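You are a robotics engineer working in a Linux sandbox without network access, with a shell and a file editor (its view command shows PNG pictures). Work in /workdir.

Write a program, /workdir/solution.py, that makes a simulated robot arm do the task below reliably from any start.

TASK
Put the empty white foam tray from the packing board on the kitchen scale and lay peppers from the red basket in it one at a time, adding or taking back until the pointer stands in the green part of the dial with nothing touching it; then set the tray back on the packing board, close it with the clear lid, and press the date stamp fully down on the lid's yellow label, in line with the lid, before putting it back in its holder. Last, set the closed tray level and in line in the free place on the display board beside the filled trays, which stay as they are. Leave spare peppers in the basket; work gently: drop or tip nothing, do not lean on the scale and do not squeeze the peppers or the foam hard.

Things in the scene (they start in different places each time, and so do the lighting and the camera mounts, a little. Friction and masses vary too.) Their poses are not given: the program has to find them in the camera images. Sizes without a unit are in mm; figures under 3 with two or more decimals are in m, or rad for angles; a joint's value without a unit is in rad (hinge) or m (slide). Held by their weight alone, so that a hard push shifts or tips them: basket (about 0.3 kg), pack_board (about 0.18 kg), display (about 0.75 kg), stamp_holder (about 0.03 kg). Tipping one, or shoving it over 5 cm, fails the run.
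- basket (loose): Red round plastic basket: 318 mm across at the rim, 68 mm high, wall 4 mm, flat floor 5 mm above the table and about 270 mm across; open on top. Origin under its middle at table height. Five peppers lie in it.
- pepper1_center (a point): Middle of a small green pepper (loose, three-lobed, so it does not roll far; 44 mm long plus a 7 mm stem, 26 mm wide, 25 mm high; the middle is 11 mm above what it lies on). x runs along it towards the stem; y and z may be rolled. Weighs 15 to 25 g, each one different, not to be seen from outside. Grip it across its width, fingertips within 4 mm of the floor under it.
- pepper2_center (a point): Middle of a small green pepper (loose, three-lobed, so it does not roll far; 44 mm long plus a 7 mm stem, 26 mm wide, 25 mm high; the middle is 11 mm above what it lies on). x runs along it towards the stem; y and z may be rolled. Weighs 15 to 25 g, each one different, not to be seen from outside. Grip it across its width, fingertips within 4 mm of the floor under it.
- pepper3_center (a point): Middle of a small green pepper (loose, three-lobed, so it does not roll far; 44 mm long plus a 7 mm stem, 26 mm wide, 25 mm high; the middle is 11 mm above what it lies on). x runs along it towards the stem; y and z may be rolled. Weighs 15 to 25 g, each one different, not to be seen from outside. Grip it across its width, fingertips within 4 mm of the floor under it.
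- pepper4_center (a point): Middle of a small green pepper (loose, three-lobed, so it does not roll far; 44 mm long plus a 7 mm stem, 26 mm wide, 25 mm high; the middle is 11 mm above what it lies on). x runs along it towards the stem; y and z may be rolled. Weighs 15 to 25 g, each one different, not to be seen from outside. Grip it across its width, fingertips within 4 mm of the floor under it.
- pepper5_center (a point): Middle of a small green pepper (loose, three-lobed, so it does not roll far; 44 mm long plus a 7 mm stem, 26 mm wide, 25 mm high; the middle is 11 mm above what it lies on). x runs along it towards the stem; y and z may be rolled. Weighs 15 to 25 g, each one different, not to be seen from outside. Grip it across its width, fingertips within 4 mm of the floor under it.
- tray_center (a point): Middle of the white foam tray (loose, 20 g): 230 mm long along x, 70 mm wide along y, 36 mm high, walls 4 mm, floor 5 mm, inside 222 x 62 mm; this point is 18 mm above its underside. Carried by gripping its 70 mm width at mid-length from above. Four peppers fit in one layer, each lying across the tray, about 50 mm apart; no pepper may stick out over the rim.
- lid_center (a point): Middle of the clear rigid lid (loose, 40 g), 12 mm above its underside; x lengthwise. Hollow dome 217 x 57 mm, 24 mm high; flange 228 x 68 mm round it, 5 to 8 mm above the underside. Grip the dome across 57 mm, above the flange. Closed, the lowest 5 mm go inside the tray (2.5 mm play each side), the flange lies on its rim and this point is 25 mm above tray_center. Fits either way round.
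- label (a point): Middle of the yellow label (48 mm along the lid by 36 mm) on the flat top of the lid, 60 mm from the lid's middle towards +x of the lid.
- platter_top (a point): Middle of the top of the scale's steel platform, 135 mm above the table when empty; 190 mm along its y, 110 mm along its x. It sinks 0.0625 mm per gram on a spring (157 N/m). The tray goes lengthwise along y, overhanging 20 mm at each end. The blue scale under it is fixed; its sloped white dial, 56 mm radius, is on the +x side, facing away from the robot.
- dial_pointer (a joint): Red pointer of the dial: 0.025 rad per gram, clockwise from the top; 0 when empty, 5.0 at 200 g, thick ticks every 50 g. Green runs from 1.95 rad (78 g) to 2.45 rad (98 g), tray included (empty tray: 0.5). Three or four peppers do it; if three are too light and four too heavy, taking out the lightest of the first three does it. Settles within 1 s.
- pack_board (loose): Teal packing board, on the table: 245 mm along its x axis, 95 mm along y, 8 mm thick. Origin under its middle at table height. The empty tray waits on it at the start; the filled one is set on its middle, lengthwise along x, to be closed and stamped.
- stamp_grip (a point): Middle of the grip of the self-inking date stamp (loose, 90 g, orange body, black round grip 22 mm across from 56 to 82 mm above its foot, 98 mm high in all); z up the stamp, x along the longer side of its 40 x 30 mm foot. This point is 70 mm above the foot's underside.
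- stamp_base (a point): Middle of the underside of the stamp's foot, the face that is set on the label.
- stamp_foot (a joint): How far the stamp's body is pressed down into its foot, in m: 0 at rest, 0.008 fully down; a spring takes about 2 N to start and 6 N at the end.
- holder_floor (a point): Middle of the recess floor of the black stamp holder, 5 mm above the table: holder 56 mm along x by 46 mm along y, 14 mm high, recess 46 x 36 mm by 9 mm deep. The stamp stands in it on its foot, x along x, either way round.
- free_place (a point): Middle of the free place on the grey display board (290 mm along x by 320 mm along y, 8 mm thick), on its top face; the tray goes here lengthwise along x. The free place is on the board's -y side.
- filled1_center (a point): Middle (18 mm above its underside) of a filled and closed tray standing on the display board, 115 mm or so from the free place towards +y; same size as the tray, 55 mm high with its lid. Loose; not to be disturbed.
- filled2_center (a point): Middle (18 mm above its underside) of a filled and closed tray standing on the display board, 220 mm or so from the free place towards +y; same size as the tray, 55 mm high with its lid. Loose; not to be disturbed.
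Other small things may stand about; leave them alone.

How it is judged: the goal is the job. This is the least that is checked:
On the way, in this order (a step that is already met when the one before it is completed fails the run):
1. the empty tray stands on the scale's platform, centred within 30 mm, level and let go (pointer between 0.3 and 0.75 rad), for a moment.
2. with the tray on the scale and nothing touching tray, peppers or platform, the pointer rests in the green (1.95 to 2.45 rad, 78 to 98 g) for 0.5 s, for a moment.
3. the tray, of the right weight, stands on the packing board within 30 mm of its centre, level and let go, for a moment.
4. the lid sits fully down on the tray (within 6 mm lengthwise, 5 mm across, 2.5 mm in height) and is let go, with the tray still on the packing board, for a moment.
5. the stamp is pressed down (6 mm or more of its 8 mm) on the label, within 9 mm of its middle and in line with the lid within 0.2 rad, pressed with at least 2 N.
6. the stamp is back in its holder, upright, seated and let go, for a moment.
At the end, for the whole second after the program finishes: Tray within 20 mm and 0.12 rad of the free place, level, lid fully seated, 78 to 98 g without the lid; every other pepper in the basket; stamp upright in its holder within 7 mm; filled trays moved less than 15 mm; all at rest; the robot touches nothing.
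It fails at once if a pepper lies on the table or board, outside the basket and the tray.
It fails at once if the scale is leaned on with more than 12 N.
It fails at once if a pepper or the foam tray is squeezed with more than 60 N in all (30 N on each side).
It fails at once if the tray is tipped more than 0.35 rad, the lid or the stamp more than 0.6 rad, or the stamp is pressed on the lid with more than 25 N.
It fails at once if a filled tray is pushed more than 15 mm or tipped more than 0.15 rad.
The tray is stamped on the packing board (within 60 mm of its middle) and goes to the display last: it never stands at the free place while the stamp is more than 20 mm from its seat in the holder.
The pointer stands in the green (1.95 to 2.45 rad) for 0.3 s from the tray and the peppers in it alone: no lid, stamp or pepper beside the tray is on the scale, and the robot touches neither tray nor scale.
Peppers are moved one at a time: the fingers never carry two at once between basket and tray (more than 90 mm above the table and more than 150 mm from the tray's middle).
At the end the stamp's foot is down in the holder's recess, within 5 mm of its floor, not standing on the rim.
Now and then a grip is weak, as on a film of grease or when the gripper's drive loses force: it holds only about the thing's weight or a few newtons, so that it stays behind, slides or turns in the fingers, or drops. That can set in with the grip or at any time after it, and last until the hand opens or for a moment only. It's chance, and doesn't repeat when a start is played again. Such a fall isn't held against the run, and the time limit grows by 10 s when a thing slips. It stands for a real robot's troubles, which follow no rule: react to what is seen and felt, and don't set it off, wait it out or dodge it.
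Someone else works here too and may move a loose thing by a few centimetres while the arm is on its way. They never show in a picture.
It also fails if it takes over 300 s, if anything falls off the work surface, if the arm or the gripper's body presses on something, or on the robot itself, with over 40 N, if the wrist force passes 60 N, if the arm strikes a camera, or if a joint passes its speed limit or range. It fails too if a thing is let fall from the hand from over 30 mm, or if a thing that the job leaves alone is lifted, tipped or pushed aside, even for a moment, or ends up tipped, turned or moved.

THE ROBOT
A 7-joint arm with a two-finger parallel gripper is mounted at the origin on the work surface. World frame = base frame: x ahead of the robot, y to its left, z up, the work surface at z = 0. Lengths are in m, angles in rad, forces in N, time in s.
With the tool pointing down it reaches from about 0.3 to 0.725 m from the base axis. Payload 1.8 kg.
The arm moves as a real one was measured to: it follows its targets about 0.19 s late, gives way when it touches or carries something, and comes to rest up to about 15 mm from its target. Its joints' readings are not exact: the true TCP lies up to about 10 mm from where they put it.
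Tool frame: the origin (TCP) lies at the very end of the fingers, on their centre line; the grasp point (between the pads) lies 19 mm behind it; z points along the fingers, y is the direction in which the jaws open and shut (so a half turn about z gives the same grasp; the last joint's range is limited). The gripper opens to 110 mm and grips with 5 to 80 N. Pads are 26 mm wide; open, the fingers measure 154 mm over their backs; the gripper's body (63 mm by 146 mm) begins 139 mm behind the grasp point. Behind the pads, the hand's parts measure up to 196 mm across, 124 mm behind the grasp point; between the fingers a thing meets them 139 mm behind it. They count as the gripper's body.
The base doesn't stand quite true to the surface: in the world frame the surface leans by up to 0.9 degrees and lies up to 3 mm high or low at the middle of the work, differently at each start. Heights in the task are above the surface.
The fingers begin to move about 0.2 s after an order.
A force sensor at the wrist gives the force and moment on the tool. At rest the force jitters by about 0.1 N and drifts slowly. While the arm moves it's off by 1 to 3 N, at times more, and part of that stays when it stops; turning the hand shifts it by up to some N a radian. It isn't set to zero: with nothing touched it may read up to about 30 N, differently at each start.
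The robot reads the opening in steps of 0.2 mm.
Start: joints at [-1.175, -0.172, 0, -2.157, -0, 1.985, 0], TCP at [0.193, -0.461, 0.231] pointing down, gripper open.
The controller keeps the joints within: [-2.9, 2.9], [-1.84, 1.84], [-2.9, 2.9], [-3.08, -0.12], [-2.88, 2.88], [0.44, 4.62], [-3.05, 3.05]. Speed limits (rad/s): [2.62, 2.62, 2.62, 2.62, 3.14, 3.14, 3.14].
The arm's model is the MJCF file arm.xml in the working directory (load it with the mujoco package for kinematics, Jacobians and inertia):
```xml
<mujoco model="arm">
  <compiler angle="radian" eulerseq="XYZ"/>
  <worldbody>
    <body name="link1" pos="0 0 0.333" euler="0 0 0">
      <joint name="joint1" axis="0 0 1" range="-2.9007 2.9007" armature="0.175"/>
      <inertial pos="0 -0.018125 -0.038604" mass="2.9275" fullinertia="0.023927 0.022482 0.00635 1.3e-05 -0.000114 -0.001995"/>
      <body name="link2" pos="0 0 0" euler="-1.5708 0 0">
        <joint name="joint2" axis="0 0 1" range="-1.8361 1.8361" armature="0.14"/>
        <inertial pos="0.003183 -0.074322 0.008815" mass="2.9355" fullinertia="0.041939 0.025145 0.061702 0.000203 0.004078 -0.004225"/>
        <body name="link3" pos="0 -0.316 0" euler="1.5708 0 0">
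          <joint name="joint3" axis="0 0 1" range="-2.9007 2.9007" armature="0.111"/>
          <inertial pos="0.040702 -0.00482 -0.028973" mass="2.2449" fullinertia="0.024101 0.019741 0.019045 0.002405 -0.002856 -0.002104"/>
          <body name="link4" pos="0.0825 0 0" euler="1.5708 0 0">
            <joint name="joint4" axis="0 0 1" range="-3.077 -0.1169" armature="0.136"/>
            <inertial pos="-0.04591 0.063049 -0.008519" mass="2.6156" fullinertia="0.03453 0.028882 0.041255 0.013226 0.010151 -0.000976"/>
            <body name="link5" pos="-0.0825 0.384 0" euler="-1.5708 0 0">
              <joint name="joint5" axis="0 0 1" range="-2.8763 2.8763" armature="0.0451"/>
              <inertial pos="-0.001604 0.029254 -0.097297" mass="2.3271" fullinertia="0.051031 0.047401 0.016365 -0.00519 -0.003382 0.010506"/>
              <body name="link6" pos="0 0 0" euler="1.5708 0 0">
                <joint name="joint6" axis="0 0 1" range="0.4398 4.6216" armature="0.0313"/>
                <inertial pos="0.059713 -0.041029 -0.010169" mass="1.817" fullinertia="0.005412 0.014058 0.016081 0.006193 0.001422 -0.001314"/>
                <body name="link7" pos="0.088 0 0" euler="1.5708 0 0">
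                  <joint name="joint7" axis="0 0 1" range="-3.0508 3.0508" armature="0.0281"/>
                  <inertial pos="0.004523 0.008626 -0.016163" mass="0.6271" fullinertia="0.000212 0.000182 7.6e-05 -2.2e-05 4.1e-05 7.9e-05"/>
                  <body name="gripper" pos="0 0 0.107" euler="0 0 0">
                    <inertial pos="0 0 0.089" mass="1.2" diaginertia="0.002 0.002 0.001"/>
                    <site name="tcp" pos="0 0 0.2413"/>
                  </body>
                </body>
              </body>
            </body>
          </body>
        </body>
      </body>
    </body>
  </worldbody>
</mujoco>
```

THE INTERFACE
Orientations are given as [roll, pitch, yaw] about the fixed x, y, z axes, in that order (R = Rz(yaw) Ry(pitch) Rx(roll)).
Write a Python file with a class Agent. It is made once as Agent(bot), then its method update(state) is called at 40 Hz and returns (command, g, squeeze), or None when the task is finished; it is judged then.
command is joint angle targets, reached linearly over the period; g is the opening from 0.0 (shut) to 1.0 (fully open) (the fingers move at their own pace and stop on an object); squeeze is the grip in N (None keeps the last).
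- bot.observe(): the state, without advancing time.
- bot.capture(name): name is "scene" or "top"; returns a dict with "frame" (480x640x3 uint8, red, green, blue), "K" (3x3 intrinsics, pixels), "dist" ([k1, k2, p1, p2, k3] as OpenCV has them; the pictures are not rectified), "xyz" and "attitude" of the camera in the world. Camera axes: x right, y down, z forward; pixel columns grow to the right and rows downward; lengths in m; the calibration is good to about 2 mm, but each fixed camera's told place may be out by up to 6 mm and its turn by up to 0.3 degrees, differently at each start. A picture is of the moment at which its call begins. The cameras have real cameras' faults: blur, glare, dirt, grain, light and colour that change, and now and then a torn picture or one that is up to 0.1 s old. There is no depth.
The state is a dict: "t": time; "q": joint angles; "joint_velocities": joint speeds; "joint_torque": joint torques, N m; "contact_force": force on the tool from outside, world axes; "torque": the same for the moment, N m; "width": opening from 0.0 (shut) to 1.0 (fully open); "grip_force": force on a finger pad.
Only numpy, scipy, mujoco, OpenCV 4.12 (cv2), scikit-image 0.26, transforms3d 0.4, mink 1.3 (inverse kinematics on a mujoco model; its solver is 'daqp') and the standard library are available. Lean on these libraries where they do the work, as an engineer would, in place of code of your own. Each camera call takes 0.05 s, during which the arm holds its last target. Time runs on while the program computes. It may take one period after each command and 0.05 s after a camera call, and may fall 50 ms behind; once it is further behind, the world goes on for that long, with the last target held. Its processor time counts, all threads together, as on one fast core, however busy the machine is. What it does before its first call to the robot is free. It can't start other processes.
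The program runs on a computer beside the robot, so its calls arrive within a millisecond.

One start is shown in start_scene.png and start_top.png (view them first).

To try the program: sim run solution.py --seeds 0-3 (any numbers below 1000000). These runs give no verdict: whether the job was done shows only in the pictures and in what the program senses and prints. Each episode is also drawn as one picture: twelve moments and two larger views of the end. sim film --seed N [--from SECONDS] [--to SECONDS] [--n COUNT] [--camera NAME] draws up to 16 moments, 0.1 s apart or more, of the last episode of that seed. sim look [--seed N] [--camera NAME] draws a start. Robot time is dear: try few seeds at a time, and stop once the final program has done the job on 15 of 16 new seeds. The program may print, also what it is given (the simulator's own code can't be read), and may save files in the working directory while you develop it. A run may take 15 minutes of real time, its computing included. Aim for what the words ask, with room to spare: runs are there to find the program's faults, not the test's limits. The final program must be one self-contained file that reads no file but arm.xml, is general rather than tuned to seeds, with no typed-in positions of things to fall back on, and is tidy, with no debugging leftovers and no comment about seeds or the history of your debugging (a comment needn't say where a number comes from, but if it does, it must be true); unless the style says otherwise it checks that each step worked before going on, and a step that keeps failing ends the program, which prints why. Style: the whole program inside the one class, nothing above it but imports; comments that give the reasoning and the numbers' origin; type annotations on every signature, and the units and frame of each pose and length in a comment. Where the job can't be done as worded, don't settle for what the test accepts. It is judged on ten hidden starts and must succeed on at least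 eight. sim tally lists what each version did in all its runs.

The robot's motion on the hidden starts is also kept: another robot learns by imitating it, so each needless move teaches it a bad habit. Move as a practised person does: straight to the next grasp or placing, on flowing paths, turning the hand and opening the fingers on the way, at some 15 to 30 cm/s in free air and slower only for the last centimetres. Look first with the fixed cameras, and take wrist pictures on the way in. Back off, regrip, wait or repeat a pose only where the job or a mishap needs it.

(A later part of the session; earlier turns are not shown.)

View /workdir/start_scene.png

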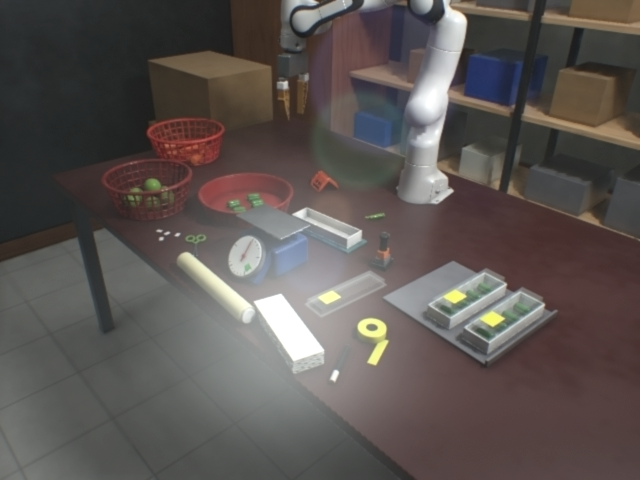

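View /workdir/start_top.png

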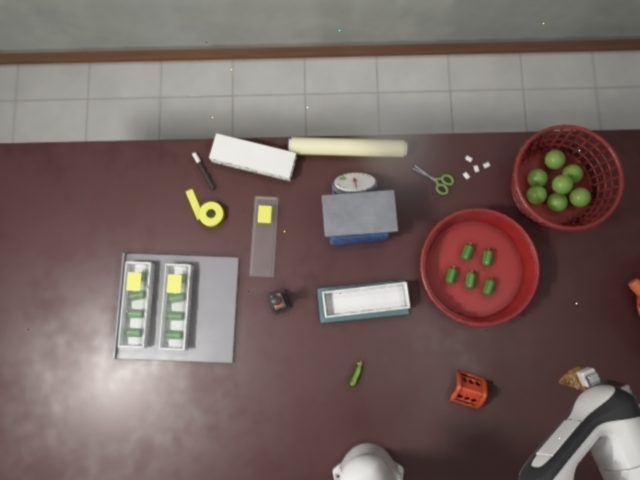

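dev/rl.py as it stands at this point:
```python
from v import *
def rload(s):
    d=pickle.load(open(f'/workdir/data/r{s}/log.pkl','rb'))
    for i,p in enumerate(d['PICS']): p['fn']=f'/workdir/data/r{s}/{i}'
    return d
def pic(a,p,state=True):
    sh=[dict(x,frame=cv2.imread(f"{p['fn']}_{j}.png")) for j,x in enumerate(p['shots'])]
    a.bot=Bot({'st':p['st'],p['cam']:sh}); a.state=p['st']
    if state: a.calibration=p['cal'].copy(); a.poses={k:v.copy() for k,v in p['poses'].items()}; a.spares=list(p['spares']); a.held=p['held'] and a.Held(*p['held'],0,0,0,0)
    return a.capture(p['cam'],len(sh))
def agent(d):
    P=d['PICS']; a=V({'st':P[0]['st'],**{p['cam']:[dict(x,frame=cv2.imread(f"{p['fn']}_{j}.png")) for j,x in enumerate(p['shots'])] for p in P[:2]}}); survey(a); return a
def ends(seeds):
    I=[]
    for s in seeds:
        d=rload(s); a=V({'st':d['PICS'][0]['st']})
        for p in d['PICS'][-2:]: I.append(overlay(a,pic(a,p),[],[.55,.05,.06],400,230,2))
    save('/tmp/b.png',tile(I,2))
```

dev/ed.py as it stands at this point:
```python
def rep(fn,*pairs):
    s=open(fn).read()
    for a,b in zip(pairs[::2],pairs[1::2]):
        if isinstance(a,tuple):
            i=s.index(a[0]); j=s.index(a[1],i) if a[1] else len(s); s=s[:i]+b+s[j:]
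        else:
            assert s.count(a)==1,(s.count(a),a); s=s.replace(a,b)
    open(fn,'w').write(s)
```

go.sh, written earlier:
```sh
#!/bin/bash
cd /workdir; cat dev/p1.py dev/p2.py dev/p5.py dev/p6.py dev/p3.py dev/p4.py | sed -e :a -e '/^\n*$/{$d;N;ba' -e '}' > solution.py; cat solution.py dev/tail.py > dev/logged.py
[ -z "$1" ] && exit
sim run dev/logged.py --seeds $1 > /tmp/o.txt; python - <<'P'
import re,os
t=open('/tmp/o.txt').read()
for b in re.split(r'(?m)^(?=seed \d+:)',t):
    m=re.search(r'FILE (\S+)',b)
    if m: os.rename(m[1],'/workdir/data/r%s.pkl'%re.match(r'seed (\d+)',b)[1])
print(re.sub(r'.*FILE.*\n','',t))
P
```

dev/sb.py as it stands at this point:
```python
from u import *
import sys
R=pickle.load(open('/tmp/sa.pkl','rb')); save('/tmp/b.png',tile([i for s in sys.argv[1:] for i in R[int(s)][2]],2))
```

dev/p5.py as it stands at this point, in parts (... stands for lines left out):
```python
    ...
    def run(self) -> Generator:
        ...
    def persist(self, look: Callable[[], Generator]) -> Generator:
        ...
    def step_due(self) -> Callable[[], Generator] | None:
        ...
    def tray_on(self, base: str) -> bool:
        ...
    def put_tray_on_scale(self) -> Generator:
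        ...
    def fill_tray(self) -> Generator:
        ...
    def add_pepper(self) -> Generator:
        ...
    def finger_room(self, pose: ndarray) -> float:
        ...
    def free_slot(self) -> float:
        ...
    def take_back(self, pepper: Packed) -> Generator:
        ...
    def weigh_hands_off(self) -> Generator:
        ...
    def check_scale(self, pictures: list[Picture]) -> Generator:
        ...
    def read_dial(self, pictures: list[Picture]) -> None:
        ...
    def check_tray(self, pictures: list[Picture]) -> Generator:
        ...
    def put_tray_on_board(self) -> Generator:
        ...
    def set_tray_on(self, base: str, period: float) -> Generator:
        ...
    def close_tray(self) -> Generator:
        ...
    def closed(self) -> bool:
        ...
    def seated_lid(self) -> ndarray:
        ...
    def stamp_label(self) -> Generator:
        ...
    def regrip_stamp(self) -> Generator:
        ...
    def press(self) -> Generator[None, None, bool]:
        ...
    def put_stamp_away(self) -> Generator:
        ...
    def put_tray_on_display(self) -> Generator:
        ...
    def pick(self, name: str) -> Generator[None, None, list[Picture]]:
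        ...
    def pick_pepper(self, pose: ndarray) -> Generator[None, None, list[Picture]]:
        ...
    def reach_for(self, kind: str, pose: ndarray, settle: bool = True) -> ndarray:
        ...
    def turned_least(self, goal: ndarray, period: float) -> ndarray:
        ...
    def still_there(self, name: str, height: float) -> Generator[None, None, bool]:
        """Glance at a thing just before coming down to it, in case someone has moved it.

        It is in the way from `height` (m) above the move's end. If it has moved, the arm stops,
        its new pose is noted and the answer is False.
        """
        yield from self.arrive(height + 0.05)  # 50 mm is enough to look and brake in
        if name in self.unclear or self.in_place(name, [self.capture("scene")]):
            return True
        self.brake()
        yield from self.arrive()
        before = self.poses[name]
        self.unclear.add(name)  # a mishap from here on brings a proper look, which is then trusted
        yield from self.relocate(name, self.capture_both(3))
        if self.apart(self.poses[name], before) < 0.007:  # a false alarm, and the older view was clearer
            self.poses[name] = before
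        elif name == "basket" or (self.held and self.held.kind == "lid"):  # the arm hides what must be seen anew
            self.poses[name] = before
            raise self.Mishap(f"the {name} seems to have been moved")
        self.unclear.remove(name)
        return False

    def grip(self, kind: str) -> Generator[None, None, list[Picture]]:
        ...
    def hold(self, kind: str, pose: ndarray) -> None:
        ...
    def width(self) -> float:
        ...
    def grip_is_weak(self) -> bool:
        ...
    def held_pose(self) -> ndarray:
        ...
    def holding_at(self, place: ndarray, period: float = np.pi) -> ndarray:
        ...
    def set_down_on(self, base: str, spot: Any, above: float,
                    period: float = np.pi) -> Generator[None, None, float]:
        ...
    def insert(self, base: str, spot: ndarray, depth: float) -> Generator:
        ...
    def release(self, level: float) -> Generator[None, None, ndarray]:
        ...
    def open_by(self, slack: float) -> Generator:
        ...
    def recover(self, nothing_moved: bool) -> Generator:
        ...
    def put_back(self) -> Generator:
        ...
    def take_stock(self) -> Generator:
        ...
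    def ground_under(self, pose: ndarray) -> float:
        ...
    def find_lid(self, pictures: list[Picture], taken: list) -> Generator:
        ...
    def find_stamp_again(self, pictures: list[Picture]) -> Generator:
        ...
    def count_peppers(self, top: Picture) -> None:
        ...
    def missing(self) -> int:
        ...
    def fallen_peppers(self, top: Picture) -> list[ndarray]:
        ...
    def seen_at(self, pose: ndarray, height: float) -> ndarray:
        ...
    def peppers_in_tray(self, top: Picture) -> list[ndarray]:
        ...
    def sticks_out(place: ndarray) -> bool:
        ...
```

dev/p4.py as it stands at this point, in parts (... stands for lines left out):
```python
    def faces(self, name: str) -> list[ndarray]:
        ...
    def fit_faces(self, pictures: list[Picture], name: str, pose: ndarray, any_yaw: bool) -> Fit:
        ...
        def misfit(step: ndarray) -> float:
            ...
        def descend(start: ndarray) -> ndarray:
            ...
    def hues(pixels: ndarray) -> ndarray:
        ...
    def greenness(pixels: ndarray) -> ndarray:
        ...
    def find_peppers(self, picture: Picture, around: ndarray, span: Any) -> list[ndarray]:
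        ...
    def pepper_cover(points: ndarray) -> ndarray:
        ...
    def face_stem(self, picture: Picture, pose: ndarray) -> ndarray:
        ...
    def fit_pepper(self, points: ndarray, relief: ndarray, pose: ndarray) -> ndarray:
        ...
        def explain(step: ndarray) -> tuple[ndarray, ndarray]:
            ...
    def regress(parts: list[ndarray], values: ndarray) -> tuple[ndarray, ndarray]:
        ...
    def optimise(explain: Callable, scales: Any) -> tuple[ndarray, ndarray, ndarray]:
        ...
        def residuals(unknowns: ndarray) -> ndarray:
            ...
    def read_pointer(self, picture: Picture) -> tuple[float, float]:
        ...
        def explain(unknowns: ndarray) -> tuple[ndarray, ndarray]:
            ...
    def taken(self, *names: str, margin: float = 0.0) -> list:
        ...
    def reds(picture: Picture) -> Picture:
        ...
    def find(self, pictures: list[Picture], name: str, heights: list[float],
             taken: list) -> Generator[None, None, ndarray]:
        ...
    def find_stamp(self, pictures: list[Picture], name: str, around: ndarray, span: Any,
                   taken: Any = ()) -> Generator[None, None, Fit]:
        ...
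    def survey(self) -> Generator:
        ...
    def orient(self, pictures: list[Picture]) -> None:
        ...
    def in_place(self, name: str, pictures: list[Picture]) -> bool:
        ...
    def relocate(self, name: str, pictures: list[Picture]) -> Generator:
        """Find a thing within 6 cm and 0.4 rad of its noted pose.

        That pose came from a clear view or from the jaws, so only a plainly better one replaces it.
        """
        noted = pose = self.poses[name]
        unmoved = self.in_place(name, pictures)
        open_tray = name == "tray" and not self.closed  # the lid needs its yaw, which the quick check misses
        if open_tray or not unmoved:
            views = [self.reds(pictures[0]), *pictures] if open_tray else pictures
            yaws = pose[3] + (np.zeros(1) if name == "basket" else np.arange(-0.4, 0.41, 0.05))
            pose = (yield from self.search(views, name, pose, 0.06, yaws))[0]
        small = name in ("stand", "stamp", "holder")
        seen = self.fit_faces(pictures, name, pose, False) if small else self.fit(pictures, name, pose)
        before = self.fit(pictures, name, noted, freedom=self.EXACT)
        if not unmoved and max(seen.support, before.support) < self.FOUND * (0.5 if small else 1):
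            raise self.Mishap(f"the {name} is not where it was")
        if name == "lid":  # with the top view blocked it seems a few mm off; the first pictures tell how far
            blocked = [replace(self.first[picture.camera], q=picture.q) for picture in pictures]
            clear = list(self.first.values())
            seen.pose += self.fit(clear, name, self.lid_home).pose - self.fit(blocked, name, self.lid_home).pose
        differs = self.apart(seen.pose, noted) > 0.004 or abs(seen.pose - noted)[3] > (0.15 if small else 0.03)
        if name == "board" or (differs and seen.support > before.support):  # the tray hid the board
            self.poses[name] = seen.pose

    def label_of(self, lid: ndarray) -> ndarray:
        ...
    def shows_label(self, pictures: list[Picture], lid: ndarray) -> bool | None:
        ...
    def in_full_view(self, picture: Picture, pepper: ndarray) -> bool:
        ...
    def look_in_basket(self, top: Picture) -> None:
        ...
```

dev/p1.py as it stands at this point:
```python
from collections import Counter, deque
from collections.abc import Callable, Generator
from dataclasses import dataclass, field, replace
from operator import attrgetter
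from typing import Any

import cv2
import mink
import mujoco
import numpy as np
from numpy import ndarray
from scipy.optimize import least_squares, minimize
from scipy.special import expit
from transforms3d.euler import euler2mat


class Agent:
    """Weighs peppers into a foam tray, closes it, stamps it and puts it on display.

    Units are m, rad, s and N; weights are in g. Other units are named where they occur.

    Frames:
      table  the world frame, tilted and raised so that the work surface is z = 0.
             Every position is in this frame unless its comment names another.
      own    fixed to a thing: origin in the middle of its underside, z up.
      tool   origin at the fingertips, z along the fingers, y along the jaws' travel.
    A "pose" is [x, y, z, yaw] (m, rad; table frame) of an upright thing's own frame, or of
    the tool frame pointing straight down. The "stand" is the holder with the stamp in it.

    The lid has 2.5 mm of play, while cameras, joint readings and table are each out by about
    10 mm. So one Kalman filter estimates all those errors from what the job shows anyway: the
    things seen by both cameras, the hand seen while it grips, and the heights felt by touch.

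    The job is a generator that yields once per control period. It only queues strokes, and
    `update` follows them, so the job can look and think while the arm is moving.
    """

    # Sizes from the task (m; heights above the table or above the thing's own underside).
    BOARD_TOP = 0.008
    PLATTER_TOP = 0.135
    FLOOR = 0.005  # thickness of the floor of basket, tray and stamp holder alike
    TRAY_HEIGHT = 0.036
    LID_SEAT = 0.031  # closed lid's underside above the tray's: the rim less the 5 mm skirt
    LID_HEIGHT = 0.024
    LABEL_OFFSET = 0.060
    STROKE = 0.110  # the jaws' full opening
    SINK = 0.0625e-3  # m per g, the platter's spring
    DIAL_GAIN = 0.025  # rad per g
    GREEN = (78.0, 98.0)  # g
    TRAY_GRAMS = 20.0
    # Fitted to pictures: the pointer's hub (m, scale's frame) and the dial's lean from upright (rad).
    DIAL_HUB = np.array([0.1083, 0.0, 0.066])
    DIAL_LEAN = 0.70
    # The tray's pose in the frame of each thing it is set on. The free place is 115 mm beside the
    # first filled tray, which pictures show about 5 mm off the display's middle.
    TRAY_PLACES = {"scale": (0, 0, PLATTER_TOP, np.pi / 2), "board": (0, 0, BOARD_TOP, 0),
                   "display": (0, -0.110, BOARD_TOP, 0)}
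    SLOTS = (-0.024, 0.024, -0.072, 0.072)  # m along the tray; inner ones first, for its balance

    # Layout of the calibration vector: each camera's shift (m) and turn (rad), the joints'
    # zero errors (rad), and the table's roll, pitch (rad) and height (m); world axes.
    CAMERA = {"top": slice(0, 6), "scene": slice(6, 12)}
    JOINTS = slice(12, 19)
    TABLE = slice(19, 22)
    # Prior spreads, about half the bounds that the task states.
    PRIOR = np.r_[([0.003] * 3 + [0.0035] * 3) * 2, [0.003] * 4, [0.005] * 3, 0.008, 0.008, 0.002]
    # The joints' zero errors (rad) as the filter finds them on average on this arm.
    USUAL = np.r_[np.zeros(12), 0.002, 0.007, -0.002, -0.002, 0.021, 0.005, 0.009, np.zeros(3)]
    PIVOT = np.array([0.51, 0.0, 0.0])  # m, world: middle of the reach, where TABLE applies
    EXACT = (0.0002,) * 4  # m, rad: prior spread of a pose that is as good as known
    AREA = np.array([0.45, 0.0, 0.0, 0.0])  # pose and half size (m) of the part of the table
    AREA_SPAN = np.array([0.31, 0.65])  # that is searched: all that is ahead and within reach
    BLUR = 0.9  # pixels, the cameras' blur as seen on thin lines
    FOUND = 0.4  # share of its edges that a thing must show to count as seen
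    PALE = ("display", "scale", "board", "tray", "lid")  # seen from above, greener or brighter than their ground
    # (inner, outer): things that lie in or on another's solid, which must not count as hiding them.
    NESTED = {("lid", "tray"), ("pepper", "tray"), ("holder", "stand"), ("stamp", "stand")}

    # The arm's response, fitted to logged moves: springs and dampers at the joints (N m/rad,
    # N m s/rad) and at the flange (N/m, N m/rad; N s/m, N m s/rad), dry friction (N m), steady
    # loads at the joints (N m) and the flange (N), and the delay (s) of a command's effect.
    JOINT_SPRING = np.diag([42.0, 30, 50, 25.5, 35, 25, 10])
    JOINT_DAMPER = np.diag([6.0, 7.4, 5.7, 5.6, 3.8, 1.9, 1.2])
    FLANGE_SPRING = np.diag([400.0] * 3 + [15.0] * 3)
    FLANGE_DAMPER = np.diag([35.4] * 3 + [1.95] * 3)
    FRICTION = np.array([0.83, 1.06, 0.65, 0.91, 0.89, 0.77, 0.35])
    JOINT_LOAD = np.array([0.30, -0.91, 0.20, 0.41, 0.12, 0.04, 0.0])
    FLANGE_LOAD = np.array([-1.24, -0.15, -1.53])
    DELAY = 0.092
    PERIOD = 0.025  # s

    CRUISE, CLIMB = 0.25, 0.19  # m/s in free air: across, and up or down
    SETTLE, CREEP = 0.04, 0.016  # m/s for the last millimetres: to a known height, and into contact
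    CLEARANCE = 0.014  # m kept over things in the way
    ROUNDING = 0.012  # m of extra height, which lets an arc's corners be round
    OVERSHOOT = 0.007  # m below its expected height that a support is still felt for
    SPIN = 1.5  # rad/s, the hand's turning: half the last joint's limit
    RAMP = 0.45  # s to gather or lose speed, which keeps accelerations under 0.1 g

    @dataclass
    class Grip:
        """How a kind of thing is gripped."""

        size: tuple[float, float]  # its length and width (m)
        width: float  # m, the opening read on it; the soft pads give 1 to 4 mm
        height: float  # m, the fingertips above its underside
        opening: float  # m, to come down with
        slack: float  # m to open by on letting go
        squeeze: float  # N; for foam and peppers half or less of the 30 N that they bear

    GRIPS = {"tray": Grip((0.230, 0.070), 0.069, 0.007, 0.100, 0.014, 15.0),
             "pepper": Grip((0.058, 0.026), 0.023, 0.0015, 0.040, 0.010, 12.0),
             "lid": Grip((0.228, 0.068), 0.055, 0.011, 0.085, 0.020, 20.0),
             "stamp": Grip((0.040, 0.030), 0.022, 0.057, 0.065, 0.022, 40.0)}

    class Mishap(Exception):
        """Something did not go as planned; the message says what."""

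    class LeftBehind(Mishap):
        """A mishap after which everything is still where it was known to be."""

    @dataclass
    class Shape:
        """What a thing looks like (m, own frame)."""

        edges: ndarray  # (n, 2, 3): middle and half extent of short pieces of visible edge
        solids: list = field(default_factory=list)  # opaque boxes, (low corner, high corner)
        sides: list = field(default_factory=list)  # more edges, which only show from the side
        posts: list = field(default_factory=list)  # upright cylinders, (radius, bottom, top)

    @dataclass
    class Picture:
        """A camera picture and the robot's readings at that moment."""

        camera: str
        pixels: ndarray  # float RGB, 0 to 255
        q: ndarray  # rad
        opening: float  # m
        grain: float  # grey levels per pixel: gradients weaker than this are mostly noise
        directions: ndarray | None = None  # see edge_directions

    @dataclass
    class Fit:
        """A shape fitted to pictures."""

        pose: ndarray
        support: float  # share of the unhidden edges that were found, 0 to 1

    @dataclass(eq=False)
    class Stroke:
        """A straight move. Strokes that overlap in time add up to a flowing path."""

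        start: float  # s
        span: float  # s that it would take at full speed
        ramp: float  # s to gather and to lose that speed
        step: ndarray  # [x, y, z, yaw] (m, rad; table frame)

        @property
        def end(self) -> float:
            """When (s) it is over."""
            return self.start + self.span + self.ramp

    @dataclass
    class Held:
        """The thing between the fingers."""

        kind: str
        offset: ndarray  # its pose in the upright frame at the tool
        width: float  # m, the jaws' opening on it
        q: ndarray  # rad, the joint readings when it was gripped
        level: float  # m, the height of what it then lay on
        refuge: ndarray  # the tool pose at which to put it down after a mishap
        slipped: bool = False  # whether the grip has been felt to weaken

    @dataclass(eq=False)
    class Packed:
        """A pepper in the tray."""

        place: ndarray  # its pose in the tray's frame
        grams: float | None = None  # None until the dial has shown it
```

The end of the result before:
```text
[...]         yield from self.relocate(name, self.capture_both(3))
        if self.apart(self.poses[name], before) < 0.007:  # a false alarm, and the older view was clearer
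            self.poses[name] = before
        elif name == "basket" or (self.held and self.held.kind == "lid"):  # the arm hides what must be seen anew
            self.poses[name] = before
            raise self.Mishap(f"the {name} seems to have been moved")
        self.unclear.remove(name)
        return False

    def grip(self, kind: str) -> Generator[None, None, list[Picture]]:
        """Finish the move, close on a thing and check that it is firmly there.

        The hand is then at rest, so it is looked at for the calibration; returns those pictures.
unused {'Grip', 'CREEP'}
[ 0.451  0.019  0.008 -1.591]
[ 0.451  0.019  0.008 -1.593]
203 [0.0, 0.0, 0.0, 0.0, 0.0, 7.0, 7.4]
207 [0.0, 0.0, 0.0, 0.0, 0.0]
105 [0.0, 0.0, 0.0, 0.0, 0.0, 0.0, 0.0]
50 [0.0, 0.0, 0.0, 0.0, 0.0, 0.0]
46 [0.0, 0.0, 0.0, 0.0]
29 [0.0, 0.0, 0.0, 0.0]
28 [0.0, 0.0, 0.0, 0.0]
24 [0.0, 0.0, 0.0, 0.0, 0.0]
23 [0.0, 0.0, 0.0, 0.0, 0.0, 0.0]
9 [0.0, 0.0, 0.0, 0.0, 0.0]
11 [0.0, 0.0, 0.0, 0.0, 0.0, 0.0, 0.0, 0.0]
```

```bash
cd /workdir/dev && export OMP_NUM_THREADS=1 && grep -c "seems to have been moved\|def reds" ../solution.py; ./go.sh 203 | cut -c1-260
```

```text
2
unused {'CREEP', 'Grip'}
seed 203: ran (69.2 s, 2.17 s of it while the program computed)
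  peaks (forces smoothed over 0.04 s; joint_speed as a share of its limit): {'wrist_N': 9.88, 'joint_speed': 0.56}; upsets: ['lid was moved 23 mm at 42.1 s']
  printed:
      # 24.6 weak pepper
      # 42.4 not in place: lid
      # 42.8 not in place: lid
      # 52.8 not in place: tray
      # 60.3 not in place: tray
    Done: 4 peppers, 93.3 g with the tray.
      # touch 0.1, board 1.0, tray 5.8, 0.9, tray -0.2, holder -0.3, display -0.0
seed 203 drawn, picture: /workdir/pics/film_116_203.png
1 run
```

```bash
cd /workdir && export OMP_NUM_THREADS=1 && md5sum solution.py && sim run solution.py --seeds 300-307 | cut -c1-240
```

```text
1b9f4b6c5cd01ab9e3977f32b1ba89ed  solution.py
seed 300: ran (62.54 s, 1.44 s of it while the program computed)
  peaks (forces smoothed over 0.04 s; joint_speed as a share of its limit): {'wrist_N': 9.63, 'joint_speed': 0.6}; upsets: ['lid was moved 15 mm at 32.9 s']
  printed:
    Done: 4 peppers, 94.2 g with the tray.
seed 301: ran (75.02 s, 6.44 s of it while the program computed)
  peaks (forces smoothed over 0.04 s; joint_speed as a share of its limit): {'wrist_N': 10.16, 'joint_speed': 0.63}; upsets: ['lid was moved 23 mm at 10.6 s']
  printed:
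    Done: 3 peppers, 82.7 g with the tray.
seed 302: ran (67.55 s, 1.55 s of it while the program computed)
  peaks (forces smoothed over 0.04 s; joint_speed as a share of its limit): {'wrist_N': 10.25, 'joint_speed': 0.59}; upsets: ['lid was moved 35 mm at 14.1 s']
  printed:
    Done: 3 peppers, 86.6 g with the tray.
seed 303: ran (141.72 s, 2.04 s of it while the program computed)
  peaks (forces smoothed over 0.04 s; joint_speed as a share of its limit): {'wrist_N': 10.47, 'joint_speed': 0.57}
  printed:
    60.4 s, put_stamp_away: the stamp does not go into the holder.
    76.1 s, put_stamp_away: the stamp does not go into the holder.
    91.6 s, put_stamp_away: the stamp does not go into the holder.
    107.1 s, put_stamp_away: the stamp does not go into the holder.
    122.6 s, put_stamp_away: the stamp does not go into the holder.
    138.1 s, put_stamp_away: the stamp does not go into the holder.
    Giving up: put_stamp_away keeps failing: the stamp does not go into the holder.
seed 304: ran (61.4 s, 1.62 s of it while the program computed)
  peaks (forces smoothed over 0.04 s; joint_speed as a share of its limit): {'wrist_N': 10.24, 'joint_speed': 0.63}
  printed:
    Done: 4 peppers, 89.0 g with the tray.
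seed 305: ran (63.54 s, 1.67 s of it while the program computed)
  peaks (forces smoothed over 0.04 s; joint_speed as a share of its limit): {'wrist_N': 11.31, 'joint_speed': 0.49}; upsets: ['lid was moved 32 mm at 20.0 s']
  printed:
    Done: 3 peppers, 81.4 g with the tray.
seed 306: ran (69.03 s, 1.77 s of it while the program computed)
  peaks (forces smoothed over 0.04 s; joint_speed as a share of its limit): {'wrist_N': 9.49, 'joint_speed': 0.62}; upsets: ['lid was moved 31 mm at 4.3 s']
  printed:
    Done: 3 peppers, 85.0 g with the tray.
seed 307: ran (66.05 s, 1.72 s of it while the program computed)
  peaks (forces smoothed over 0.04 s; joint_speed as a share of its limit): {'wrist_N': 10.58, 'joint_speed': 0.63}
  printed:
    Done: 4 peppers, 94.8 g with the tray.
seed 300 drawn, picture: /workdir/pics/film_124_300.png
seed 301 drawn, picture: /workdir/pics/film_124_301.png
seed 302 drawn, picture: /workdir/pics/film_124_302.png
seed 303 drawn, picture: /workdir/pics/film_124_303.png
seed 304 drawn, picture: /workdir/pics/film_124_304.png
seed 305 drawn, picture: /workdir/pics/film_124_305.png
seed 306 drawn, picture: /workdir/pics/film_124_306.png
seed 307 drawn, picture: /workdir/pics/film_124_307.png
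8 run
```

```bash
cd /workdir && sim film --seed 303 --from 40 --to 56 --n 12; cat dev/tail.py; grep -n "def feel" -B32 -A40 dev/p6.py
```

View /workdir/pics/film_124_303.png

```text
picture: /workdir/pics/part_26_303.png


import pickle, time, os, threading
_Base = Agent
class Agent(_Base):
    def __init__(s, bot):
        s.L = []; s.PICS = []; s.EV = []; s.TT = []; s.wk = None; np.set_printoptions(suppress=True)
        class B:
            observe = staticmethod(bot.observe)
            def capture(_, n):
                r = bot.capture(n); s.PICS[-1]['shots'].append(r); return r
        super().__init__(B())
    def capture(s, camera, frames=1):
        import sys
        s.PICS.append(dict(cam=camera, st=s.bot.observe(), shots=[], why=sys._getframe(2 if sys._getframe(1).f_code.co_name=='capture_both' else 1).f_code.co_name, moving=s.moving(), cal=s.calibration.copy(),
             poses={k: v.copy() for k, v in s.poses.items()}, held=s.held and (s.held.kind, s.held.offset.copy()), spares=list(s.spares)))
        return super().capture(camera, frames)
    def ev(s, *a): s.EV.append('%.1f ' % s.state['t'] + ' '.join(str(np.round(x, 2)) if not isinstance(x, str) else x for x in a))
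    def fit(s, pictures, name, pose, *a, **k):
        r = super().fit(pictures, name, pose, *a, **k)
        if s.L: s.ev('fit', name, '+'.join(p.camera for p in pictures), (r.pose - s.poses.get(name, pose)) * 1e3, r.support)
        return r
    def read_pointer(s, p):
        r = super().read_pointer(p); s.ev('dial', p.camera, r); return r
    def hold(s, name, *a):
        super().hold(name, *a); s.ev('GRIP', name, s.held.width * 1e3, s.state['grip_force'], s.held.offset[:3] * 1e3, s.tool_pose()[3])
    def in_place(s, name, p):
        r = super().in_place(name, p); s.ev('in_place', name, str(r))
        if not r: print('  # %.1f not in place: %s' % (s.state['t'], name))
        return r
    def set_down_on(s, base, *a):
        r = yield from super().set_down_on(base, *a); s.ev('TOUCH', base, r * 1e3); s.TT.append('%s %.1f' % (base, r * 1e3)); return r
    def touch_down(s, *a):
        r = yield from super().touch_down(*a); s.ev('TOUCH', r * 1e3); s.TT.append('%.1f' % (r * 1e3)); return r
    def update(s, st):
        t = time.process_time()
        try: r = super().update(st)
        except Exception:
            import traceback; print(traceback.format_exc()); r = None
        s.L.append((st, r, s.reference(s.clock - s.DELAY), s.tool_pose(), time.process_time() - t))
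        if s.held and s.held.slipped and s.wk is not s.held: s.wk = s.held; print('  # %.1f weak %s' % (st['t'], s.held.kind))
        if r is None:
            print('  # touch', ', '.join(s.TT))
            s.capture('top', 3); s.capture('scene', 3)
            fn = '/workdir/data/r_%d' % (time.time() * 1e6); os.mkdir(fn)
            for i, p in enumerate(s.PICS):
                for j, x in enumerate(p['shots']): cv2.imwrite(f'{fn}/{i}_{j}.png', x.pop('frame'))
            pickle.dump(dict(L=s.L, PICS=s.PICS, EV=s.EV), open(fn + '/log.pkl', 'wb')); print('FILE', fn)
        return r
175-        return max(np.hypot(*push[:2]), push[2]) > 6
176-
177-    def tick(self) -> Generator:
178-        """Let one period pass, watching for a bump and for a failing grip."""
179-        yield
180-        if self.moving() and self.bumped():
181-            raise self.Mishap("the hand bumped into something")
182-        held = self.held
183-        if held and self.width() < held.width - 0.009:
184-            self.held, self.dropped_at = None, self.tool_pose()
185-            raise self.Mishap(f"the {held.kind} slipped from the fingers")
186-        if held and self.grip_is_weak():
187-            lifted = np.linalg.norm((self.tool_pose() - self.tool_pose(held.q))[:3])
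188-            if lifted < 0.004 and not held.slipped:  # barely off its support: a new grip is cheap
189-                raise self.LeftBehind(f"the grip on the {held.kind} went weak")
190-            held.slipped = True
191-
192-    def pause(self, duration: float) -> Generator:
193-        """Let `duration` (s) pass."""
194-        until = self.state["t"] + duration
195-        while self.state["t"] < until:
196-            yield from self.tick()
197-
198-    def arrive(self, within: float = 0.0) -> Generator:
199-        """Wait until the strokes are done, or the tool is `within` (m) of their end."""
200-        while self.moving() and np.linalg.norm((self.destination() - self.reference(self.clock))[:3]) >= within:
201-            yield from self.tick()
202-
203-    def come_down(self, goal: ndarray, above: float) -> float:
204-        """Queue a move to `above` (m) over a tool pose, then slowly on past it; returns when (s)."""
205-        return self.travel(goal - [0, 0, self.OVERSHOOT, 0], above + self.OVERSHOOT)
206-
207:    def feel(self, slow: float) -> Generator[None, None, float]:
208-        """Stop at the first touch after the time `slow` (s); returns the fingertips' height (m)."""
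209-        while self.clock < slow + 0.05:
210-            yield from self.tick()
211-        self.unloaded = np.median(np.array(self.forces)[-5:, 2])
212-        while self.moving():
213-            yield
214-            earlier, latest = np.array(self.forces)[-2:, 2] - self.unloaded
215-            if latest > 3 or min(earlier, latest) > 1.6:  # N; at this speed it jitters by 0.5 N
216-                break
217-        self.halt()
218-        if self.held and self.width() < self.held.width - 0.009:
219-            yield from self.tick()  # reports the loss
220-        return self.origin[2]
221-
222-    def touch_down(self, goal: ndarray, above: float) -> Generator[None, None, float]:
223-        """Feel down to a tool pose from `above` (m) over it; returns how far (m) too high it stopped."""
224-        return (yield from self.feel(self.come_down(goal, above))) - goal[2]
225-
226-    def learn_height(self, rise: float, since: ndarray | None = None) -> None:
227-        """Kalman update from a touch: the fingertips are `rise` (m) above the table.
228-
229-        If joint readings `since` (rad) are given, `rise` counts from where they were then instead.
230-        """
231-        start, misses = self.calibration, []
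232-        for nudge in 1e-5 * np.eye(len(start) + 1, len(start), -1):  # the first row is no nudge
233-            self.calibration = start + nudge
234-            misses.append(self.tool_pose()[2] - rise - (0 if since is None else self.tool_pose(since)[2]))
235-        slopes, spread = (np.array(misses[1:]) - misses[0]) / 1e-5, 0.0003  # m, a touch's scatter
236-        information = self.information + np.outer(slopes, slopes) / spread ** 2
237-        self.calibration = start
238-        self.recalibrate(start - np.linalg.solve(information, slopes) * misses[0] / spread ** 2, information)
239-
```

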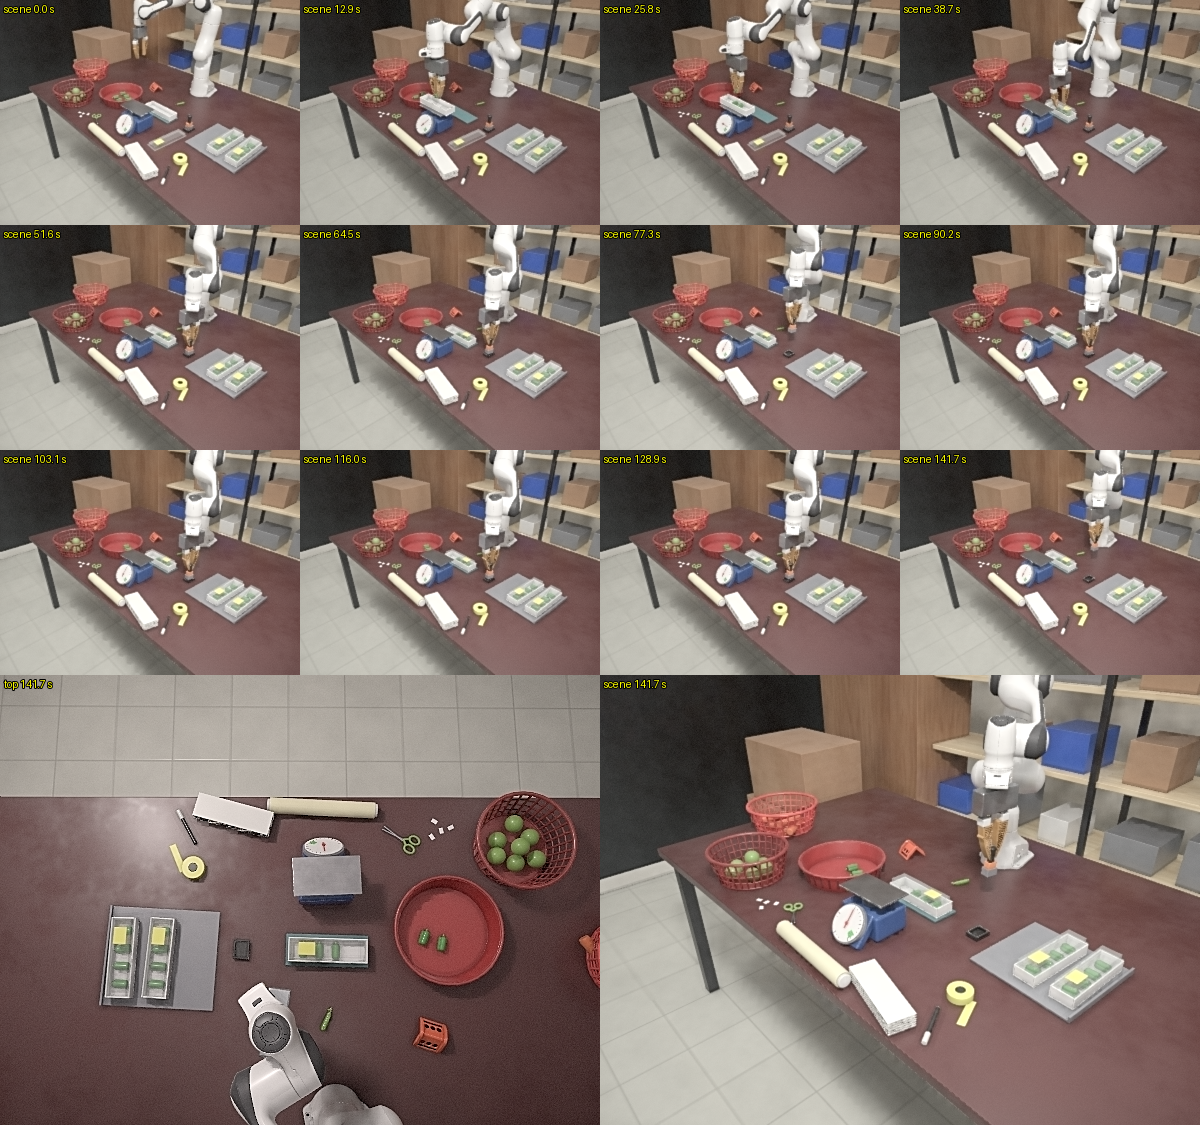

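```bash
cd /workdir/dev && export OMP_NUM_THREADS=1 && cp tail.py tail.bak && sed -i "s/try: r = super().update(st)/try: r = super().update(st) if st['t'] < 66 else None/" tail.py && ./go.sh 303 | cut -c1-260; mv tail.bak tail.py; python - <<'E'
from rl import *
d=rload(303); a=V({'st':d['PICS'][0]['st']}); I=[]
print('\n'.join(e for e in d['EV'] if float(e.split()[0])>38))
for i,p in enumerate(d['PICS']):
    if p['st']['t']>39 or i in(3,4):
        c=pic(a,p); n='stand' if 'stand' in a.poses else 'holder'; it=[(n,a.poses[n])]; ce=a.poses[n][:3]+[0,0,.04]
        if a.held and a.held.kind=='stamp' and c.camera=='scene':
            h=a.held_pose(); a.held=None; it.append(('stamp',h)); ce=h[:3]+[0,0,.03]
        a.held=None
        for items in([],it):
            im=overlay(a,c,items,ce,44,56,5); cv2.putText(im,'%.1f %s'%(p['st']['t'],p['why']),(2,12),0,.4,(255,255,0)); I.append(im)
        print(p['st']['t'],a.poses[n])
save('/tmp/b.png',tile(I,8))
E
```

View /tmp/b.png

```text
unused {'Grip', 'CREEP'}
seed 303: ran (68.16 s, 2.26 s of it while the program computed)
  peaks (forces smoothed over 0.04 s; joint_speed as a share of its limit): {'wrist_N': 9.4, 'joint_speed': 0.57}
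  printed:
      # 11.6 weak pepper
      # 47.3 not in place: holder
      # 47.6 not in place: holder
    60.6 s, put_stamp_away: the stamp does not go into the holder.
      # touch -1.2, board -2.4, tray -0.9, tray -0.8, holder 8.6, 8.6, 8.5, 8.6, 8.5, 8.6, 8.4, 8.5, 8.5, holder 8.8, 8.7
seed 303 drawn, picture: /workdir/pics/film_125_303.png
1 run

38.4 in_place tray True
39.4 TOUCH tray -0.87
40.9 in_place stand True
42.3 fit hand top+scene [ 0.1  -0.06 -0.05  0.01] 0.76
42.4 GRIP stamp 20.79 39.64 [  0.54   0.   -56.87] 1.54
43.6 in_place tray True
44.8 TOUCH tray -0.75
47.3 in_place holder False
47.6 in_place holder False
47.6 fit holder top+scene [   6.57    6.01    0.01 -134.71] 0.6
47.6 fit holder top+scene [ 0.02  0.01 -0.02  0.  ] 0.36
48.8 TOUCH holder 8.56
50.3 TOUCH 8.6
51.8 TOUCH 8.45
53.2 TOUCH 8.6
54.7 TOUCH 8.5
56.2 TOUCH 8.61
57.7 TOUCH 8.44
59.1 TOUCH 8.51
60.6 TOUCH 8.52
62.5 in_place display True
62.5 fit display top+scene [ 0.03  0.04 -0.    0.03] 0.89
62.5 fit display top+scene [ 0.    0.01 -0.01  0.  ] 0.89
62.5 in_place basket True
62.5 fit basket top+scene [-0.01 -0.06 -0.01 -0.22] 0.89
62.5 fit basket top+scene [-0.01 -0.01 -0.02 -0.  ] 0.89
62.5 in_place tray True
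62.5 fit tray top+scene [-0.14 -0.27  0.   -3.  ] 0.79
62.5 fit tray top+scene [-0.02 -0.04  0.02 -0.03] 0.78
62.5 in_place holder True
62.5 fit holder top+scene [-4.3  -2.66 -0.02 57.29] 0.51
62.5 fit holder top+scene [-0.06  0.02  0.02  0.  ] 0.57
63.8 in_place holder True
64.5 TOUCH holder 8.78
65.9 TOUCH 8.67
5.1417 [0.454 0.266 0.    0.076]
5.1917 [0.454 0.266 0.    0.076]
40.9167 [0.451 0.265 0.    0.076]
42.2667 [0.451 0.265 0.    0.076]
42.3167 [0.451 0.265 0.    0.076]
43.6417 [0.451 0.265 0.    0.076]
47.2667 [0.451 0.265 0.    0.076]
47.6167 [0.451 0.265 0.    0.076]
47.7667 [0.451 0.265 0.    0.076]
62.4917 [ 0.457  0.271  0.    -0.058]
62.6417 [ 0.457  0.271  0.    -0.058]
63.8333 [ 0.457  0.271  0.    -0.058]
66.0083 [ 0.457  0.271  0.    -0.058]
66.1583 [ 0.457  0.271  0.    -0.058]
```

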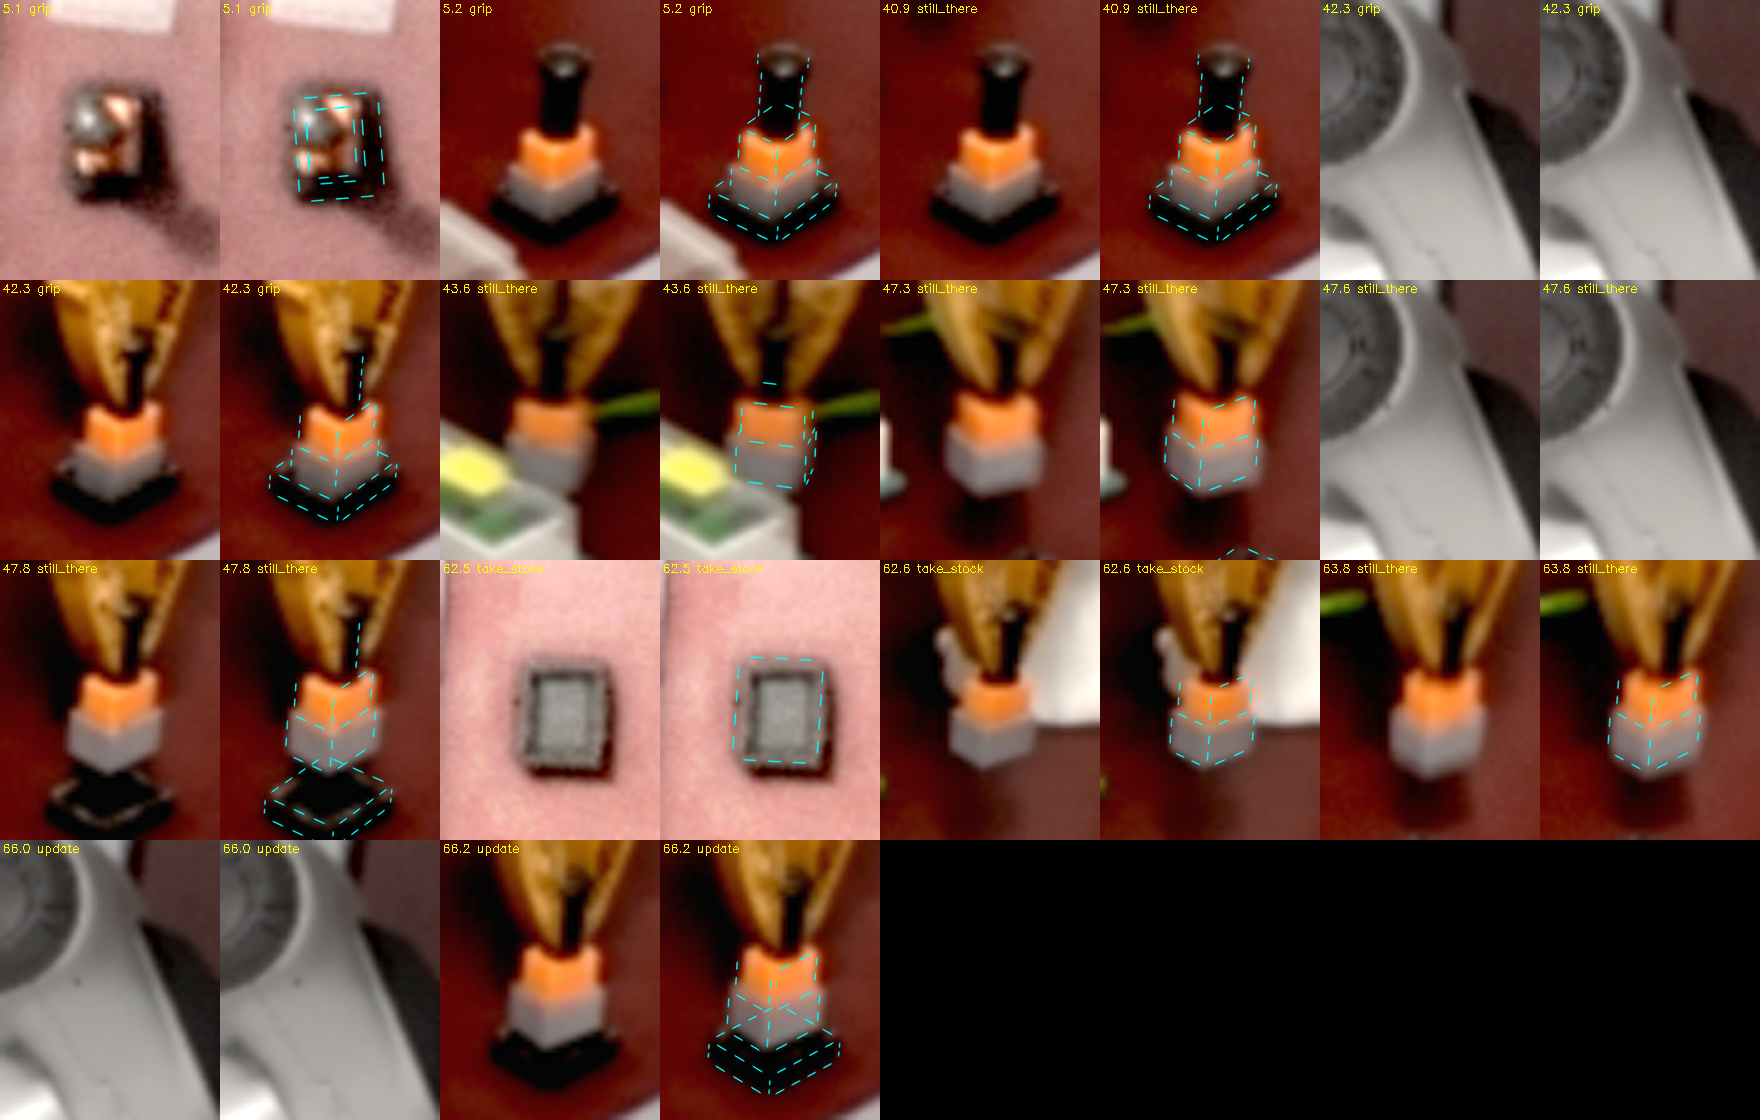

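```bash
cd /workdir/dev && export OMP_NUM_THREADS=1 && python - <<'E'
from ed import rep
rep('p5.py','''        if self.apart(self.poses[name], before) < 0.007:  # a false alarm, and the older view was clearer
''','''        doubt = 0.013 if name in self.SMALL else 0.007  # m; under the hand these show only from the side
        if self.apart(self.poses[name], before) < doubt:  # a false alarm, and the older view was clearer
''')
rep('p4.py','small = name in ("stand", "stamp", "holder")','small = name in self.SMALL',
'''        differs = self.apart(seen.pose, noted) > 0.004 or abs(seen.pose - noted)[3] > (0.15 if small else 0.03)
''','''        if small and abs(seen.pose - noted)[3] < 0.15:  # rad, about the scatter of a small thing's yaw
            seen.pose[3] = noted[3]
        differs = self.apart(seen.pose, noted) > 0.004 or abs(seen.pose - noted)[3] > 0.03
''')
rep('p1.py','''    # (inner, outer)''','''    SMALL = ("stand", "stamp", "holder")  # under 20 pixels across
    # (inner, outer)''')
E
./go.sh; cat grab.py; cp tail.py tail.bak; sed -i "s/try: r = super().update(st)/try: r = super().update(st) if not s.strokes else None/" tail.py; cat >> tail.py <<'E'
    def survey(s):
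        try: yield from super().survey()
        except s.Mishap as e: print('survey', e); raise
E
./go.sh 301 | cut -c1-200; mv tail.bak tail.py; ./go.sh
```

```text
unused {'CREEP', 'Grip'}
import pickle, time
class Agent:
    def __init__(s,bot): s.bot=bot
    def update(s,st):
        d={c:[s.bot.capture(c) for _ in range(4)] for c in('top','scene')}; d['st']=[st]
        fn='/workdir/data/g_%d.pkl'%(time.time()*1e6); pickle.dump(d,open(fn,'wb')); print('FILE',fn)
unused {'Grip', 'CREEP'}
seed 301: ran (6.28 s, 3.83 s of it while the program computed)
  peaks (forces smoothed over 0.04 s; joint_speed as a share of its limit): {'wrist_N': 0.93, 'joint_speed': 0.04}
  printed:
    survey the stamp cannot be found
      # touch 
seed 301 drawn, picture: /workdir/pics/film_126_301.png
1 run

unused {'Grip', 'CREEP'}
```

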